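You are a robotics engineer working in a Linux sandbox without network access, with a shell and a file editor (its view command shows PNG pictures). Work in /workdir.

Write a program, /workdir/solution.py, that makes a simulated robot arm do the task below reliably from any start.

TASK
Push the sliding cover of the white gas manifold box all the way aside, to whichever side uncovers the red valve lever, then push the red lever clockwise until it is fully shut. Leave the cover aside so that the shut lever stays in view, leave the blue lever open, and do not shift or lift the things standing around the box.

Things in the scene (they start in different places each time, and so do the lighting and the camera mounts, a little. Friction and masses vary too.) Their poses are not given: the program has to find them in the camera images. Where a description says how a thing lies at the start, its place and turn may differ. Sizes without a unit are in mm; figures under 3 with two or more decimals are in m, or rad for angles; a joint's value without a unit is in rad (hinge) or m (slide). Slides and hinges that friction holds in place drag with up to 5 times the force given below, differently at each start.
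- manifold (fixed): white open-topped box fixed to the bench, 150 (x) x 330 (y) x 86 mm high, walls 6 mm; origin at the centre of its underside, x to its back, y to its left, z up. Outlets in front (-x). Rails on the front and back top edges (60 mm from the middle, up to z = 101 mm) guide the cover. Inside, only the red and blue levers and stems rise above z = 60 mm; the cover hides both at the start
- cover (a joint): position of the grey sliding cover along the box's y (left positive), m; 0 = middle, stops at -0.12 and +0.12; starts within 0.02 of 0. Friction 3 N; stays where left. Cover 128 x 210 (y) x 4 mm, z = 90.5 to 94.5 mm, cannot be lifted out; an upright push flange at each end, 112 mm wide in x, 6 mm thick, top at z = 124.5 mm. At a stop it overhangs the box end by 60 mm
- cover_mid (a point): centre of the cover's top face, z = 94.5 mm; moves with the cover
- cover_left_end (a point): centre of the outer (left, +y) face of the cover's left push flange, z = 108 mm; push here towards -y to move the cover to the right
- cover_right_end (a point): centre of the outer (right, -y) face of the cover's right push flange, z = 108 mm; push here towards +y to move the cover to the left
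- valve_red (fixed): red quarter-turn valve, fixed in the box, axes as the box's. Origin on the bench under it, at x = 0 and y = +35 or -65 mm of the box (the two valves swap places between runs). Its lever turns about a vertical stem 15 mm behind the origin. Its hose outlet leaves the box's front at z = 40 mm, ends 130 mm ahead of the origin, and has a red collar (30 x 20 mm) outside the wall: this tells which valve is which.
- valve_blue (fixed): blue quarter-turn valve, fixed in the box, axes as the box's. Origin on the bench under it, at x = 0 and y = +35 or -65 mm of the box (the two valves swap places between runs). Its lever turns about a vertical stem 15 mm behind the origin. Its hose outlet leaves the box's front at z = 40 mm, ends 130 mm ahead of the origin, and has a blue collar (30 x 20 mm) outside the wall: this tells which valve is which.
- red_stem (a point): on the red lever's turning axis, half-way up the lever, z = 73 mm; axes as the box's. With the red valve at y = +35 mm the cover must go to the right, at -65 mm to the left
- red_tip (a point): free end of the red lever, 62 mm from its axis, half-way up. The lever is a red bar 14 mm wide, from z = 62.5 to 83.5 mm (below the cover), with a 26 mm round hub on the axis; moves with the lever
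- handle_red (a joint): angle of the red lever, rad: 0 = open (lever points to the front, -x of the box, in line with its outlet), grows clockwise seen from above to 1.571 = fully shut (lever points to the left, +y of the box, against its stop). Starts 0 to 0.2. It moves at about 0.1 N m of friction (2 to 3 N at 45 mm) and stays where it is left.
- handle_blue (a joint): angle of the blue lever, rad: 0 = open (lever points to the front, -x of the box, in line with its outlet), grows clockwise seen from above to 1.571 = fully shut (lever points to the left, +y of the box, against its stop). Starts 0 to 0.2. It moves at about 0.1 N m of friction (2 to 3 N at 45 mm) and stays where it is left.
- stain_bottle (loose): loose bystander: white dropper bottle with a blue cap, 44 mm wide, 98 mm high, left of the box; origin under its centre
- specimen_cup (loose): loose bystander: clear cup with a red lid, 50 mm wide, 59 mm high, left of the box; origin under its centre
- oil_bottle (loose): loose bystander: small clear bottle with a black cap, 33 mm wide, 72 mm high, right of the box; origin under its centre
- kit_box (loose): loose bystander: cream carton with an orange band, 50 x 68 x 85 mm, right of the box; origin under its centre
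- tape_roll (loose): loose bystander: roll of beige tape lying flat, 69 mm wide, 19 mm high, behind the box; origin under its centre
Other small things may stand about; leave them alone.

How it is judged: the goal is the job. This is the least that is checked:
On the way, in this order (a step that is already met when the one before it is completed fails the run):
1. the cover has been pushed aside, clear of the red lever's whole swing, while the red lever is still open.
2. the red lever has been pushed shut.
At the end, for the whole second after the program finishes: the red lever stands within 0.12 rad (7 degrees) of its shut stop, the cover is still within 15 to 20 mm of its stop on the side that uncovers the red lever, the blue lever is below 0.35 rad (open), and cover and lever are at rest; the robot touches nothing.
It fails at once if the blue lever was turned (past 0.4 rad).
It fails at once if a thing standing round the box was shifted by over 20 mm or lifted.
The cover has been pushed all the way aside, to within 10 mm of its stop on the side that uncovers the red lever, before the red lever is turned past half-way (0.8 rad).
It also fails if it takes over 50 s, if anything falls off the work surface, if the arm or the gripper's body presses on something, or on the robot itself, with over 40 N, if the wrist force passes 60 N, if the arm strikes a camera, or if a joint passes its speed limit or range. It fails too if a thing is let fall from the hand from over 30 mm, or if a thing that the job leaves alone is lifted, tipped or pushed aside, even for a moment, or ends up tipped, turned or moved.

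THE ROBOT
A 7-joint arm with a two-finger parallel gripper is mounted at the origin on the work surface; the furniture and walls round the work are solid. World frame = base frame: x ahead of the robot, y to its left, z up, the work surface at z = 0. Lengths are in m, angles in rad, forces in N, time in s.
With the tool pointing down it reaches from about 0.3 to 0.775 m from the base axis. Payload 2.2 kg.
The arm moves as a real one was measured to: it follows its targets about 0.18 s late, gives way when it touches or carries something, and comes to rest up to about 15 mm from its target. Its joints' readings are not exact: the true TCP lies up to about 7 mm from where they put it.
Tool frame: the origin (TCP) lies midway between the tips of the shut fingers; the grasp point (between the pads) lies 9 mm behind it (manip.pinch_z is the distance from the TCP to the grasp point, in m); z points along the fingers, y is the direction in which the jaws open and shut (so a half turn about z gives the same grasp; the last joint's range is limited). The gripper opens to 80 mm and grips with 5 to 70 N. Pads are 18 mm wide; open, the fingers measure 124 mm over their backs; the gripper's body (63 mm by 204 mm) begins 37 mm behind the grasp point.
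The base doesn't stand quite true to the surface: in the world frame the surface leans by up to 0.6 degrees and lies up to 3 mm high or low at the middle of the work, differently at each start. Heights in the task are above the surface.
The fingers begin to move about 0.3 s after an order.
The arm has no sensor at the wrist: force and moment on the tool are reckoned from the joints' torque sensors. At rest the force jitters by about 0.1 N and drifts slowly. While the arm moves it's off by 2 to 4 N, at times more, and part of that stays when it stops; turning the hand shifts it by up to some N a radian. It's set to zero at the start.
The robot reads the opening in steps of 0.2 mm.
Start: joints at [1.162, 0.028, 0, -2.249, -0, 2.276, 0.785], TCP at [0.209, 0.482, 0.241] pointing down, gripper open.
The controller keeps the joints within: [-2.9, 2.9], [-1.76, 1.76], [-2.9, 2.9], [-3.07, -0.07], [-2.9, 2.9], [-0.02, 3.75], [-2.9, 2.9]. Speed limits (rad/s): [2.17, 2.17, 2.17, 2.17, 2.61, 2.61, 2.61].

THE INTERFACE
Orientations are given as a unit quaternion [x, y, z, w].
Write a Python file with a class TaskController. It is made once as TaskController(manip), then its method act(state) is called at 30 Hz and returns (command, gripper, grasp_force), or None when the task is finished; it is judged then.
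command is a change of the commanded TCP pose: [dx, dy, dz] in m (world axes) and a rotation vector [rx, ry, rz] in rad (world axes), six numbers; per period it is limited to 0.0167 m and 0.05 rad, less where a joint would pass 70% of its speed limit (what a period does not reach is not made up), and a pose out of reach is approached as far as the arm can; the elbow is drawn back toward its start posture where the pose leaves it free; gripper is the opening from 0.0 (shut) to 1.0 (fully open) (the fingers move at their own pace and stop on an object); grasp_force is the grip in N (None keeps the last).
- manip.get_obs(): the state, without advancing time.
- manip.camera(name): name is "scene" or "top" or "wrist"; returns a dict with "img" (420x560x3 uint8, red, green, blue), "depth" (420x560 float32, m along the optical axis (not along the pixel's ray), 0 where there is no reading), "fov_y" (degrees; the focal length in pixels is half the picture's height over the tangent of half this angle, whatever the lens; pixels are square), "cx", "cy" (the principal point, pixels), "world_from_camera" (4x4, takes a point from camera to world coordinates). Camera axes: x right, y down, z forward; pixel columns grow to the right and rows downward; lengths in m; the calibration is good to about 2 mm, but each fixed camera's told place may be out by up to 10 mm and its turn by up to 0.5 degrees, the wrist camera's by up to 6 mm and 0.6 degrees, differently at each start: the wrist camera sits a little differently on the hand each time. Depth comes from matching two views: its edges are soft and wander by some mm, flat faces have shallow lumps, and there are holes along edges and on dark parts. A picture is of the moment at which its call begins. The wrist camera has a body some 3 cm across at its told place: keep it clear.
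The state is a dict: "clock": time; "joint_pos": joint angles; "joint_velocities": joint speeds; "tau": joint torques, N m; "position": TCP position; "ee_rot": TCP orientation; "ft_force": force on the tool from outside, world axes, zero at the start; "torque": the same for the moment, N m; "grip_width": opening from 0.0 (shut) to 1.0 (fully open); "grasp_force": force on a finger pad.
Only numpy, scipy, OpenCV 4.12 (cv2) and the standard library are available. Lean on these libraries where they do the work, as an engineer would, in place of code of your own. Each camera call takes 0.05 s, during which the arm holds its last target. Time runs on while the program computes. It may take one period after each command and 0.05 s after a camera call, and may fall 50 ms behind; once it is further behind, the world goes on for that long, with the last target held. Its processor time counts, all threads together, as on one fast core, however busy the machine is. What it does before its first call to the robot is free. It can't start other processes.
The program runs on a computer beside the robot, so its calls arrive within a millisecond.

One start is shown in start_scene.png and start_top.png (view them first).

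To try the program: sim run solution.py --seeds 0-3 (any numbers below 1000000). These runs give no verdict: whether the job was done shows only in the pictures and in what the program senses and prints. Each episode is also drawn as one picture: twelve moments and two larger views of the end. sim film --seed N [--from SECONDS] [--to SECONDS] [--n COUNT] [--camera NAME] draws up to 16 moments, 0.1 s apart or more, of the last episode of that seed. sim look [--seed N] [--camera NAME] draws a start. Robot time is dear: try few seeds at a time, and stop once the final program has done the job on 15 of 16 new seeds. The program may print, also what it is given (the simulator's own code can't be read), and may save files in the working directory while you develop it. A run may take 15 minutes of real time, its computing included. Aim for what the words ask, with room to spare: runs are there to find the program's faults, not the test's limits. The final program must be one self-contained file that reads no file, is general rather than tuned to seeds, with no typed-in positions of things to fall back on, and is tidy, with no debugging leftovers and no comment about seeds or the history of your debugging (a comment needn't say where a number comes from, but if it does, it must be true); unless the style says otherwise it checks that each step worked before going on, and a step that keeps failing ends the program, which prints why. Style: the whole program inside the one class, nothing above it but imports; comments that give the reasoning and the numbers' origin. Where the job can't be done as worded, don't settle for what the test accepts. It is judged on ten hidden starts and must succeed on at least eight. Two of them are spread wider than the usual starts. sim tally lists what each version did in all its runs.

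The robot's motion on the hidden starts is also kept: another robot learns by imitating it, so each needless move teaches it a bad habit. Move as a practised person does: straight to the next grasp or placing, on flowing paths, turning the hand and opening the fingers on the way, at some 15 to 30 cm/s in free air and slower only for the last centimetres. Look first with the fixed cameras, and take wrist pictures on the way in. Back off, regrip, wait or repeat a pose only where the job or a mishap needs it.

View /workdir/start_scene.png

View /workdir/start_top.png

```bash
cd /workdir; ls -la; sim --help; sim run --help; sim look --help; sim film --help; nproc; python3 -V
```

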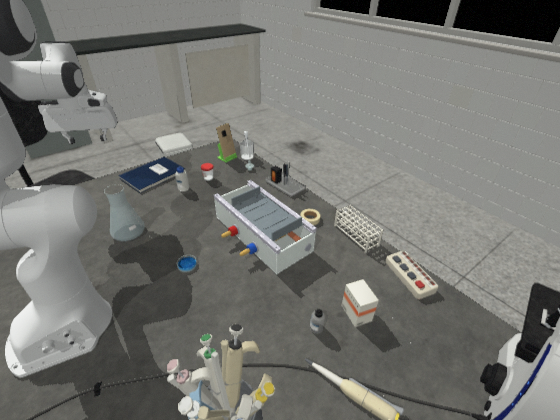

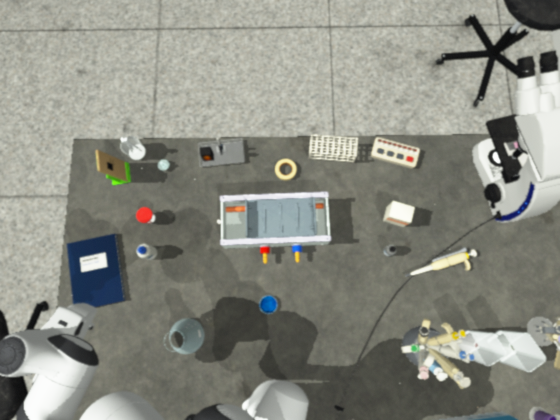

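```text
total 692
drwxr-xr-x  3 agent agent   4096 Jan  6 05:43 .
drwxr-xr-x 23 root  root    4096 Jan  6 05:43 ..
drwxr-xr-x  2 agent agent   4096 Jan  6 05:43 pics
-rw-r--r--  1 agent agent 369327 Jan  1  1970 start_scene.png
-rw-r--r--  1 agent agent 322152 Jan  1  1970 start_top.png
usage: sim [-h] {run,look,film,tally} ...

positional arguments:
  {run,look,film,tally}

options:
  -h, --help            show this help message and exit
usage: sim run [-h] [--seeds SEEDS] [--film] program

positional arguments:
  program

options:
  -h, --help     show this help message and exit
  --seeds SEEDS
  --film
usage: sim look [-h] [--seed SEED] [--camera CAMERA]

options:
  -h, --help       show this help message and exit
  --seed SEED
  --camera CAMERA
usage: sim film [-h] [--seed SEED] [--from START] [--to STOP] [--n N]
                [--camera CAMERA]

options:
  -h, --help       show this help message and exit
  --seed SEED
  --from START
  --to STOP
  --n N
  --camera CAMERA
4
Python 3.13.15
```

```bash
cd /workdir; mkdir -p data; cat > grab.py <<'E'
import numpy as np, pickle, time, os
class TaskController:
    def __init__(s, manip):
        s.m=manip
        print([a for a in dir(manip) if not a.startswith('_')], manip.pinch_z)
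    def act(s, st):
        d={n:s.m.camera(n) for n in ('top','scene','wrist')}
        d['state']=st
        k=len(os.listdir('/workdir/data'))
        pickle.dump(d,open(f'/workdir/data/s{k}.pkl','wb'))
        print(k)
        if k==0: print(st, {n:{a:b for a,b in d[n].items() if a not in('img','depth')} for n in ('top','scene','wrist')})
        return None
E
sim run grab.py --seeds 0-7; ls data pics
```

```text
seed 0: ran (1.45 s)
  peaks (forces smoothed over 0.04 s; joint_speed as a share of its limit): {'wrist_N': 0.07, 'joint_speed': 0.0}
  printed:
    ['MotionError', 'camera', 'get_obs', 'pinch_z'] 0.0088
    0
    {'clock': 0.0, 'joint_pos': array([ 1.16189512e+00,  2.66773597e-02,  1.09493955e-04, -2.24793202e+00,
           -8.55556272e-08,  2.27616390e+00,  7.85409215e-01]), 'joint_velocities': array([-0.00184835, -0.00073272, -0.0016042 ,  0.0004849 ,  0.00104942,
            0.00213557,  0.00012316]), 'tau': array([ -0.09054575, -29.01868106,  -0.03210034,  20.6421447 ,
             0.47379455,   2.20426582,   0.22066548]), 'position': array([0.2088398 , 0.48209202, 0.24202268]), 'ee_rot': array([ 8.35916037e-01,  5.48856789e-01,  6.48932440e-04, -4.27803951e-04]), 'ft_force': array([0., 0., 0.]), 'torque': array([-0.00156379, -0.00101152, -0.00235219]), 'grasp_force': 0.0, 'grip_width': 1.0002484472049689} {'top': {'fov_y': 52.217397814719824, 'cx': 282.87546265292536, 'cy': 204.2895312106792, 'world_from_camera': array([[-2.67809380e-04, -9.81501224e-01,  1.91455673e-01,
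             3.35419965e-01],
           [-9.99993995e-01,  9.24379823e-04,  3.34005333e-03,
            -2.81745019e-02],
           [-3.45524419e-03, -1.91453628e-01, -9.81495578e-01,
             1.38472572e+00],
           [ 0.00000000e+00,  0.00000000e+00,  0.00000000e+00,
             1.00000000e+00]])}, 'scene': {'fov_y': 65.36828216143236, 'cx': 276.6402689476551, 'cy': 204.8350063390308, 'world_from_camera': array([[ 0.78527655, -0.40745632,  0.46617603,  0.0899294 ],
           [-0.61827591, -0.47617697,  0.62529225, -0.68232558],
           [-0.03279699, -0.77925275, -0.62585103,  0.72379796],
           [ 0.        ,  0.        ,  0.        ,  1.        ]])}, 'wrist': {'fov_y': 65.08077574448555, 'cx': 278.209664565855, 'cy': 211.1593977628495, 'world_from_camera': array([[ 9.17451759e-01, -3.75089603e-01, -1.32627520e-01,
             2.22135407e-01],
           [-3.97846675e-01, -8.64517701e-01, -3.07127282e-01,
             5.54865654e-01],
           [ 5.41411411e-04,  3.34539883e-01, -9.42381437e-01,
             3.34587008e-01],
           [ 0.00000000e+00,  0.00000000e+00,  0.00000000e+00,
             1.00000000e+00]])}}
seed 1: ran (1.45 s)
  peaks (forces smoothed over 0.04 s; joint_speed as a share of its limit): {'wrist_N': 0.04, 'joint_speed': 0.0}
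  printed:
    ['MotionError', 'camera', 'get_obs', 'pinch_z'] 0.0088
    2
seed 2: ran (1.45 s)
  peaks (forces smoothed over 0.04 s; joint_speed as a share of its limit): {'wrist_N': 0.04, 'joint_speed': 0.0}
  printed:
    ['MotionError', 'camera', 'get_obs', 'pinch_z'] 0.0088
    1
seed 3: ran (1.45 s)
  peaks (forces smoothed over 0.04 s; joint_speed as a share of its limit): {'wrist_N': 0.05, 'joint_speed': 0.0}
  printed:
    ['MotionError', 'camera', 'get_obs', 'pinch_z'] 0.0088
    3
seed 4: ran (1.45 s)
  peaks (forces smoothed over 0.04 s; joint_speed as a share of its limit): {'wrist_N': 0.04, 'joint_speed': 0.0}
  printed:
    ['MotionError', 'camera', 'get_obs', 'pinch_z'] 0.0088
    4
seed 5: ran (1.45 s)
  peaks (forces smoothed over 0.04 s; joint_speed as a share of its limit): {'wrist_N': 0.05, 'joint_speed': 0.0}
  printed:
    ['MotionError', 'camera', 'get_obs', 'pinch_z'] 0.0088
    5
seed 6: ran (1.45 s)
  peaks (forces smoothed over 0.04 s; joint_speed as a share of its limit): {'wrist_N': 0.08, 'joint_speed': 0.0}
  printed:
    ['MotionError', 'camera', 'get_obs', 'pinch_z'] 0.0088
    6
seed 7: ran (1.45 s)
  peaks (forces smoothed over 0.04 s; joint_speed as a share of its limit): {'wrist_N': 0.05, 'joint_speed': 0.0}
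  printed:
    ['MotionError', 'camera', 'get_obs', 'pinch_z'] 0.0088
    7
8 run
data:
s0.pkl
s1.pkl
s2.pkl
s3.pkl
s4.pkl
s5.pkl
s6.pkl
s7.pkl

pics:
```

```bash
cd /workdir; sim tally; cat > v1.py <<'E'
import pickle,numpy as np,cv2
T=[];S=[]
for k in range(8):
    d=pickle.load(open(f'data/s{k}.pkl','rb'))
    T.append(cv2.resize(d['top']['img'][120:330,130:450],None,fx=1.5,fy=1.5,interpolation=cv2.INTER_CUBIC))
    S.append(cv2.resize(d['scene']['img'][130:340,110:430],None,fx=1.5,fy=1.5,interpolation=cv2.INTER_CUBIC))
g=lambda T:np.vstack([np.hstack(T[i:i+4]) for i in (0,4)])
cv2.imwrite('a.png',np.vstack([g(T),g(S)])[...,::-1])
def cloud(c):
    f=210/np.tan(np.radians(c['fov_y'])/2);v,u=np.mgrid[:420,:560];z=c['depth']
    P=np.stack([(u-c['cx'])/f*z,(v-c['cy'])/f*z,z],-1);W=c['world_from_camera']
    return P@W[:3,:3].T+W[:3,3]
d=pickle.load(open('data/s0.pkl','rb'))
R=[]
for n,sl in(('top',np.s_[170:290,190:360]),('scene',np.s_[170:290,190:360])):
    P=cloud(d[n]);h=cv2.applyColorMap(np.clip((P[...,2]+.01)/.15*255,0,255).astype('u1'),cv2.COLORMAP_TURBO);h[d[n]['depth']==0]=0
    R.append(np.hstack([cv2.resize(x[sl],None,fx=5,fy=5,interpolation=cv2.INTER_NEAREST) for x in(d[n]['img'][...,::-1],h)]))
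cv2.imwrite('b.png',np.vstack(R))
E
python3 v1.py
```

View /workdir/a.png

View /workdir/b.png

```text
version 1, grab.py: 8 runs, on seeds 0-7; peak wrist force 0 N, highest fall 0 mm, largest shift of a thing to be left alone 0 mm
The program as it stands hasn't run.
```

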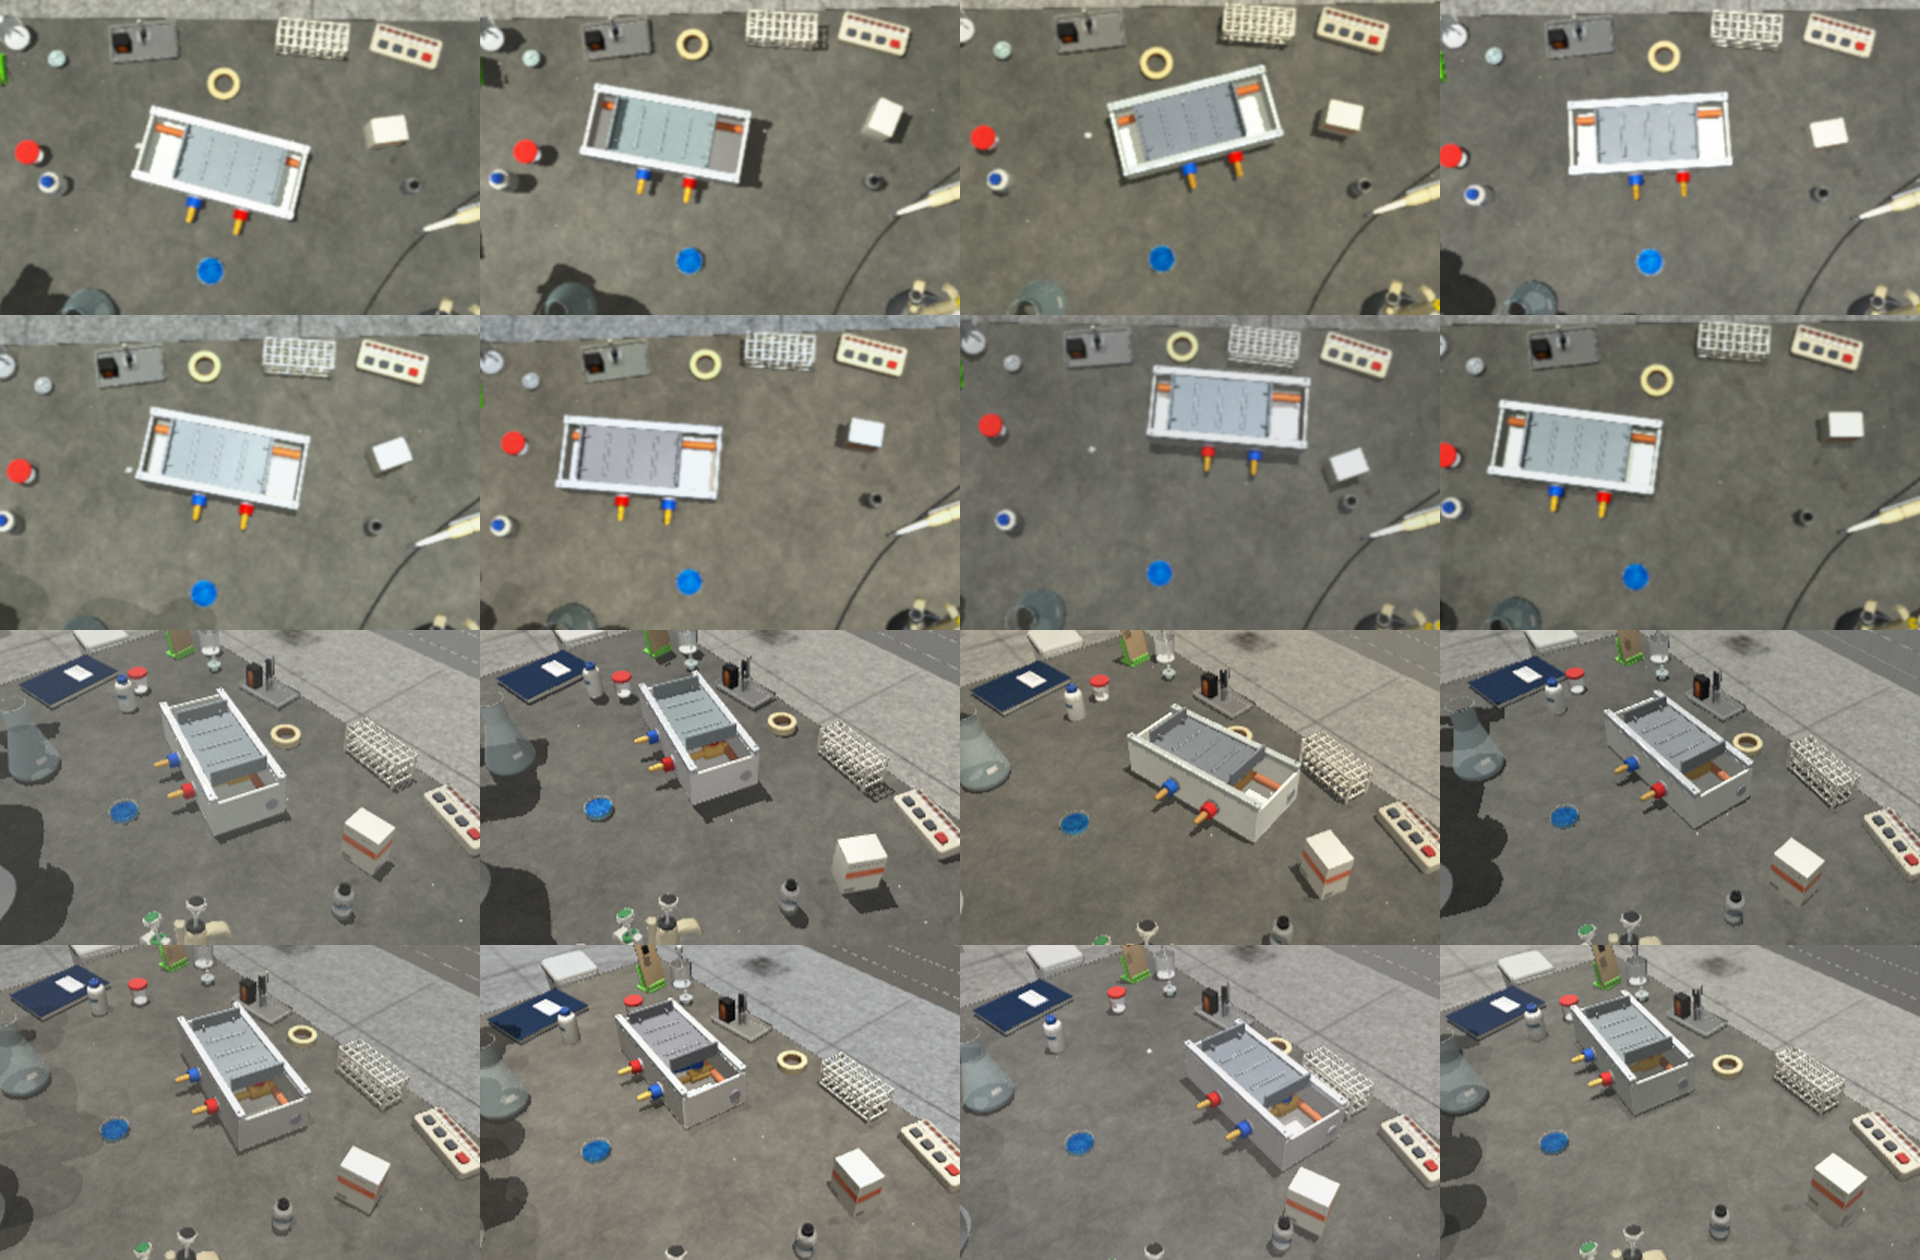

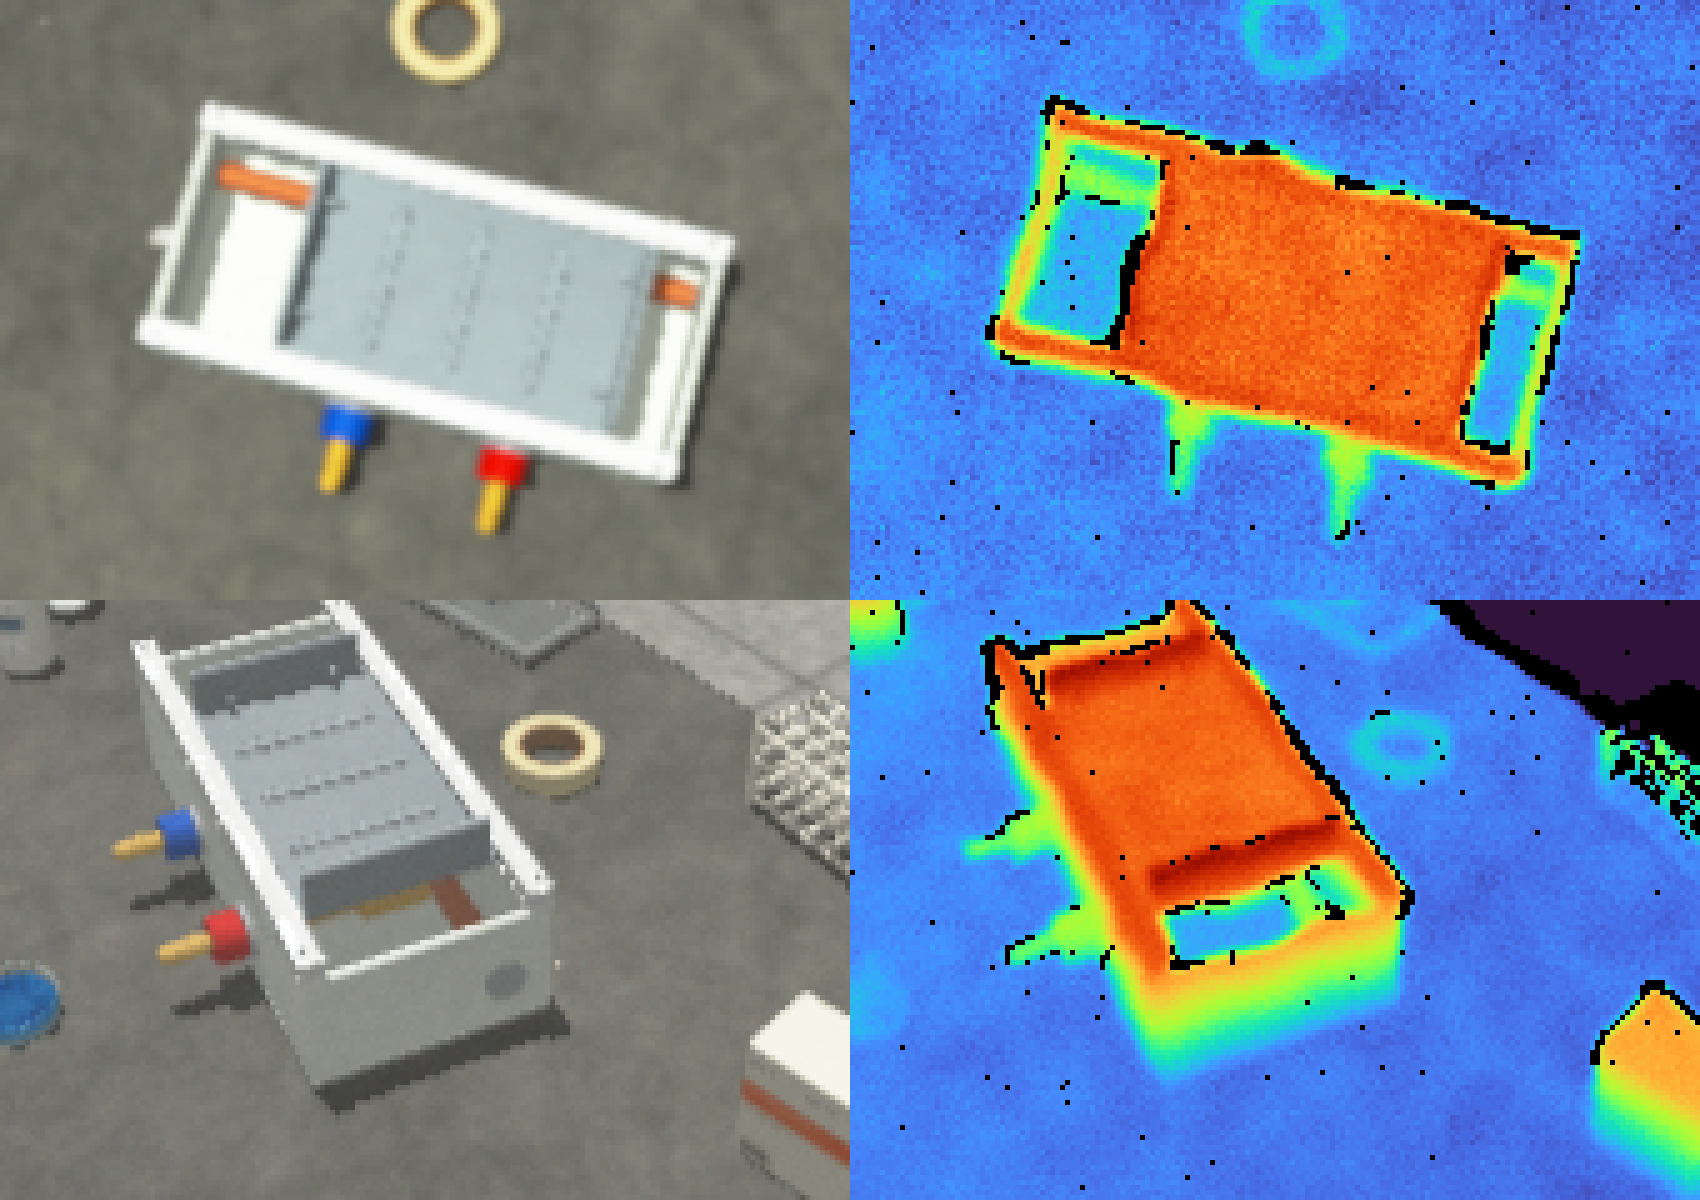

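```bash
cd /workdir; cat > p1.py <<'E'
import pickle,numpy as np,cv2,time
def cloud(c):
    f=210/np.tan(np.radians(c['fov_y'])/2);v,u=np.mgrid[:420,:560];z=c['depth']
    P=np.stack([(u-c['cx'])/f*z,(v-c['cy'])/f*z,z],-1);W=c['world_from_camera']
    return P@W[:3,:3].T+W[:3,3]
for k in range(8):
  d=pickle.load(open(f'data/s{k}.pkl','rb'))
  for n in('top','scene'):
    c=d[n];P=cloud(c);ok=(c['depth']>0)&(np.hypot(P[...,0],P[...,1])<.85)&(P[...,0]>.2)
    Q=P[ok&(abs(P[...,2])<.05)];A=np.c_[Q[:,:2],np.ones(len(Q))];w=np.array([0,0,np.median(Q[:,2])])
    for t in(.015,.008,.005):
        m=abs(A@w-Q[:,2])<t;w=np.linalg.lstsq(A[m],Q[m,2],rcond=None)[0]
    h=P[...,2]-P[...,:2]@w[:2]-w[2]
    N,L,S,_=cv2.connectedComponentsWithStats((ok&(h>.07)&(h<.14)).astype('u1'))
    i=1+np.argmax(S[1:,4]);r=cv2.minAreaRect(P[L==i][:,:2].astype('f4'))
    im=c['img'].astype(int);out=[]
    for ch in(0,2):
        m=(im[...,ch]>1.7*np.delete(im,ch,2).max(2))&(im[...,ch]>70)&ok&(np.hypot(*(P[...,:2]-r[0]).transpose(2,0,1))<.14)&(h>.025)&(h<.07)
        out.append((m.sum(),np.median(P[m],0).round(3)))
    print(k,n,w.round(4),round(w@[.55,0,1],4),np.round(r[0],3),np.round(r[1],3),round(r[2],1),np.median(h[L==i]).round(4),out)
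d=pickle.load(open('data/s0.pkl','rb'));c=d['wrist']
h=cv2.applyColorMap(np.clip(c['depth']/.4*255,0,255).astype('u1'),cv2.COLORMAP_TURBO)
cv2.imwrite('a.png',np.hstack([c['img'][...,::-1],h]))
from scipy.spatial.transform import Rotation as R
for k in range(8):
  d=pickle.load(open(f'data/s{k}.pkl','rb'));r=R.from_quat(d['state']['ee_rot']);W=d['wrist']['world_from_camera']
  print(r.inv().apply(W[:3,3]-d['state']['position']).round(4),(r.inv()*R.from_matrix(W[:3,:3])).as_euler('zyx',degrees=True).round(2),d['wrist']['cx'],d['wrist']['cy'],d['wrist']['fov_y'],d['state']['position'])
E
python3 p1.py
```

View /workdir/a.png

```text
0 top [-0.0025  0.0065  0.0147] 0.0134 [ 0.516 -0.004] [0.333 0.159] 75.5 0.095 [(np.int64(71), array([ 0.413, -0.042,  0.061])), (np.int64(42), array([0.437, 0.051, 0.062]))]
0 scene [-0.0043  0.0128  0.0162] 0.0139 [0.513 0.   ] [0.36  0.166] 75.5 0.0951 [(np.int64(65), array([ 0.402, -0.057,  0.062])), (np.int64(27), array([0.429, 0.041, 0.063]))]
1 top [0.0049 0.0095 0.    ] 0.0027 [0.563 0.059] [0.33  0.161] 78.1 0.0952 [(np.int64(84), array([0.468, 0.004, 0.052])), (np.int64(49), array([0.482, 0.108, 0.057]))]
1 scene [ 0.0037  0.0152 -0.0009] 0.0012 [0.558 0.073] [0.364 0.169] 77.5 0.0958 [(np.int64(65), array([0.448, 0.009, 0.048])), (np.int64(41), array([0.468, 0.106, 0.049]))]
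2 top [-0.0099  0.0051  0.0045] -0.0009 [ 0.564 -0.046] [0.159 0.334] 12.6 0.0946 [(np.int64(109), array([ 0.498, -0.131,  0.045])), (np.int64(48), array([ 0.469, -0.031,  0.046]))]
2 scene [-0.0071  0.0049  0.0038] -0.0001 [ 0.585 -0.045] [0.184 0.349] 13.8 0.0953 [(np.int64(81), array([ 0.502, -0.147,  0.049])), (np.int64(55), array([ 0.479, -0.05 ,  0.048]))]
3 top [ 0.0069 -0.0022  0.002 ] 0.0057 [0.553 0.005] [0.159 0.328] 2.7 0.0947 [(np.int64(70), array([ 0.468, -0.066,  0.054])), (np.int64(50), array([0.462, 0.034, 0.057]))]
3 scene [ 0.0136 -0.0002 -0.0146] -0.0071 [0.564 0.024] [0.177 0.347] 2.0 0.0946 [(np.int64(66), array([ 0.466, -0.059,  0.04 ])), (np.int64(49), array([0.461, 0.04 , 0.039]))]
4 top [-0.0091 -0.0003 -0.0034] -0.0084 [ 0.556 -0.028] [0.334 0.161] 77.2 0.0951 [(np.int64(59), array([ 0.453, -0.073,  0.044])), (np.int64(53), array([0.475, 0.024, 0.041]))]
4 scene [-0.0092 -0.0019  0.0111] 0.0061 [ 0.565 -0.011] [0.377 0.167] 77.1 0.0955 [(np.int64(65), array([ 0.454, -0.082,  0.057])), (np.int64(36), array([0.476, 0.017, 0.054]))]
5 top [-0.0018  0.0089 -0.002 ] -0.003 [0.551 0.111] [0.329 0.162] 83.6 0.0948 [(np.int64(68), array([0.466, 0.148, 0.05 ])), (np.int64(48), array([0.453, 0.053, 0.049]))]
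5 scene [-0.0023  0.0064 -0.0038] -0.0051 [0.558 0.122] [0.359 0.174] 82.9 0.0956 [(np.int64(49), array([0.467, 0.149, 0.043])), (np.int64(66), array([0.457, 0.049, 0.047]))]
6 top [-0.0033 -0.0024  0.0077] 0.0059 [ 0.638 -0.125] [0.334 0.165] 86.4 0.0944 [(np.int64(53), array([ 0.551, -0.085,  0.055])), (np.int64(44), array([ 0.544, -0.184,  0.056]))]
6 scene [-0.0032  0.0031  0.0121] 0.0103 [ 0.651 -0.111] [0.349 0.18 ] 86.8 0.0947 [(np.int64(60), array([ 0.55 , -0.084,  0.058])), (np.int64(59), array([ 0.543, -0.184,  0.059]))]
7 top [ 0.0129  0.0093 -0.0049] 0.0022 [0.556 0.134] [0.329 0.159] 82.0 0.0951 [(np.int64(101), array([0.464, 0.077, 0.052])), (np.int64(51), array([0.473, 0.178, 0.054]))]
7 scene [ 0.001   0.0117 -0.0032] -0.0026 [0.558 0.151] [0.366 0.166] 81.5 0.0952 [(np.int64(57), array([0.454, 0.078, 0.046])), (np.int64(42), array([0.468, 0.176, 0.048]))]
[ 0.0722 -0.0167 -0.0925] [ 9.002e+01 -1.963e+01 -2.000e-02] 278.209664565855 211.1593977628495 65.08077574448555 [0.2088398  0.48209202 0.24202268]
[ 0.0722 -0.0167 -0.0925] [ 9.002e+01 -1.963e+01 -2.000e-02] 278.209664565855 211.1593977628495 65.08077574448555 [0.20883831 0.4820965  0.24202159]
[ 0.0722 -0.0167 -0.0925] [ 9.002e+01 -1.963e+01 -2.000e-02] 278.209664565855 211.1593977628495 65.08077574448555 [0.20884114 0.48209253 0.24201744]
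[ 0.0722 -0.0167 -0.0925] [ 9.002e+01 -1.963e+01 -2.000e-02] 278.209664565855 211.1593977628495 65.08077574448555 [0.20886023 0.48208475 0.24202103]
[ 0.0722 -0.0167 -0.0925] [ 9.002e+01 -1.963e+01 -2.000e-02] 278.209664565855 211.1593977628495 65.08077574448555 [0.20884055 0.48209604 0.242021  ]
[ 0.0722 -0.0167 -0.0925] [ 9.002e+01 -1.963e+01 -2.000e-02] 278.209664565855 211.1593977628495 65.08077574448555 [0.20883768 0.48208935 0.24201941]
[ 0.0722 -0.0167 -0.0925] [ 9.002e+01 -1.963e+01 -2.000e-02] 278.209664565855 211.1593977628495 65.08077574448555 [0.20884595 0.48209303 0.24202283]
[ 0.0722 -0.0167 -0.0925] [ 9.002e+01 -1.963e+01 -2.000e-02] 278.209664565855 211.1593977628495 65.08077574448555 [0.20884722 0.48208371 0.24201549]
```

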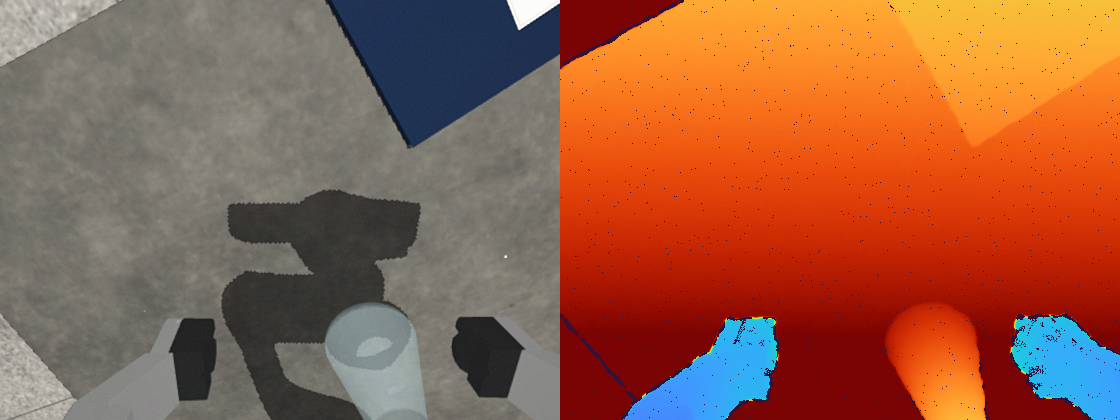

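```bash
cd /workdir; mkdir -p ex; cat > ex1.py <<'E'
import numpy as np, pickle, cv2, os
from scipy.spatial.transform import Rotation as R
from scipy.interpolate import CubicSpline
def cloud(c):
    f=210/np.tan(np.radians(c['fov_y'])/2);v,u=np.mgrid[:420,:560];z=c['depth']
    P=np.stack([(u-c['cx'])/f*z,(v-c['cy'])/f*z,z],-1);W=c['world_from_camera']
    return P@W[:3,:3].T+W[:3,3]
class TaskController:
    def __init__(s, manip):
        s.m=manip; s.g=s.job(); s.log=[]; s.pics=[]
    def act(s, st):
        s.st=st
        try: c=next(s.g)
        except StopIteration:
            pickle.dump(dict(log=s.log,pics=s.pics,box=(s.o,s.B,s.side),top=s.top),open(f'/workdir/ex/e_{s.o[0]:.3f}.pkl','wb')); print(s.o); return None
        s.log.append(dict(st,cmd=s.p.copy(),cr=s.r.as_quat()))
        return c,0.0,40.
    def go(s,p,r):
        c=np.r_[p-s.p,(r*s.r.inv()).as_rotvec()]; s.p,s.r=p,r; return c
    def pic(s): s.pics.append(dict(s.m.camera('wrist'),st=s.st))
    def move(s,p,r,T,every=0,guard=1e9):
        p0,r0=s.p,s.r;n=int(T*30);rv=(r*r0.inv()).as_rotvec()
        for i in range(1,n+1):
            u=i/n;u=u*u*(3-2*u)
            if every and i%every==0: s.pic()
            if np.linalg.norm(s.st['ft_force'])>guard: print('guard',s.st['clock']);return
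            yield s.go(p0+u*(p-p0),R.from_rotvec(u*rv)*r0)
    def job(s):
        s.p=s.st['position'].copy();s.r=R.from_quat(s.st['ee_rot'])
        c=s.top=s.m.camera('top');P=cloud(c);ok=(c['depth']>0)&(np.hypot(P[...,0],P[...,1])<.85)&(P[...,0]>.2)
        Q=P[ok&(abs(P[...,2])<.05)][::9];A=np.c_[Q[:,:2],np.ones(len(Q))];w=np.array([0,0,np.median(Q[:,2])])
        for t in(.015,.008,.005):
            m=abs(A@w-Q[:,2])<t;w=np.linalg.lstsq(A[m],Q[m,2],rcond=None)[0]
        h=P[...,2]-P[...,:2]@w[:2]-w[2]
        N,L,S,_=cv2.connectedComponentsWithStats((ok&(h>.07)&(h<.14)).astype('u1'))
        i=1+np.argmax(S[1:,4]);r=cv2.minAreaRect(P[L==i][:,:2].astype('f4'))
        yaw=(r[2]+45)%90-45;s.B=B=R.from_euler('z',yaw,degrees=True);s.o=o=np.r_[r[0],0]
        im=c['img'].astype(int)
        m=(im[...,0]>1.7*im[...,1:].max(2))&ok&(np.hypot(*(P[...,:2]-r[0]).transpose(2,0,1))<.14)&(h>.025)&(h<.07)
        q=B.inv().apply(P[m]-o);q=q[q[:,0]<-.07];s.side=sd=1 if np.median(q[:,1])>-.015 else -1
        W=lambda *p:o+B.apply(p)
        rot=B*R.from_euler('x',-sd*12,degrees=True)*R.from_matrix([[0,1,0],[1,0,0],[0,0,-1]])
        s.pic()
        yield from s.move(W(-.02,sd*.15,.22),rot,3. if sd<0 else 2.2,9)
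        yield from s.move(s.p,rot,.6); s.pic()
        yield from s.move(W(-.02,sd*.15,.108),rot,1.2,12,12)
        yield from s.move(s.p,rot,.6); s.pic()
        yield from s.move(W(-.02,-sd*.04,.108),rot,3,20,24)
        yield from s.move(s.p,rot,.6); s.pic()
        yield from s.move(W(-.03,.02 if sd>0 else -.09,.112),rot,1.2,12)
        yield from s.move(s.p,rot,.8); s.pic()
        s.pics.append(dict(s.m.camera('scene'),st=s.st))
E
sim run ex1.py --seeds 4-5; ls ex pics
```

```text
seed 4: ran (13.65 s)
  peaks (forces smoothed over 0.04 s; joint_speed as a share of its limit): {'wrist_N': 16.81, 'joint_speed': 0.39}
  printed:
    [ 0.55574578 -0.02823815  0.        ]
seed 5: ran (12.7 s)
  peaks (forces smoothed over 0.04 s; joint_speed as a share of its limit): {'wrist_N': 12.96, 'joint_speed': 0.23}
  printed:
    [0.55110097 0.11118881 0.        ]
seed 4 drawn, picture: /workdir/pics/film_10_4.png
seed 5 drawn, picture: /workdir/pics/film_10_5.png
2 run
ex:
e_0.551.pkl
e_0.556.pkl

pics:
film_10_4.png
film_10_5.png
```

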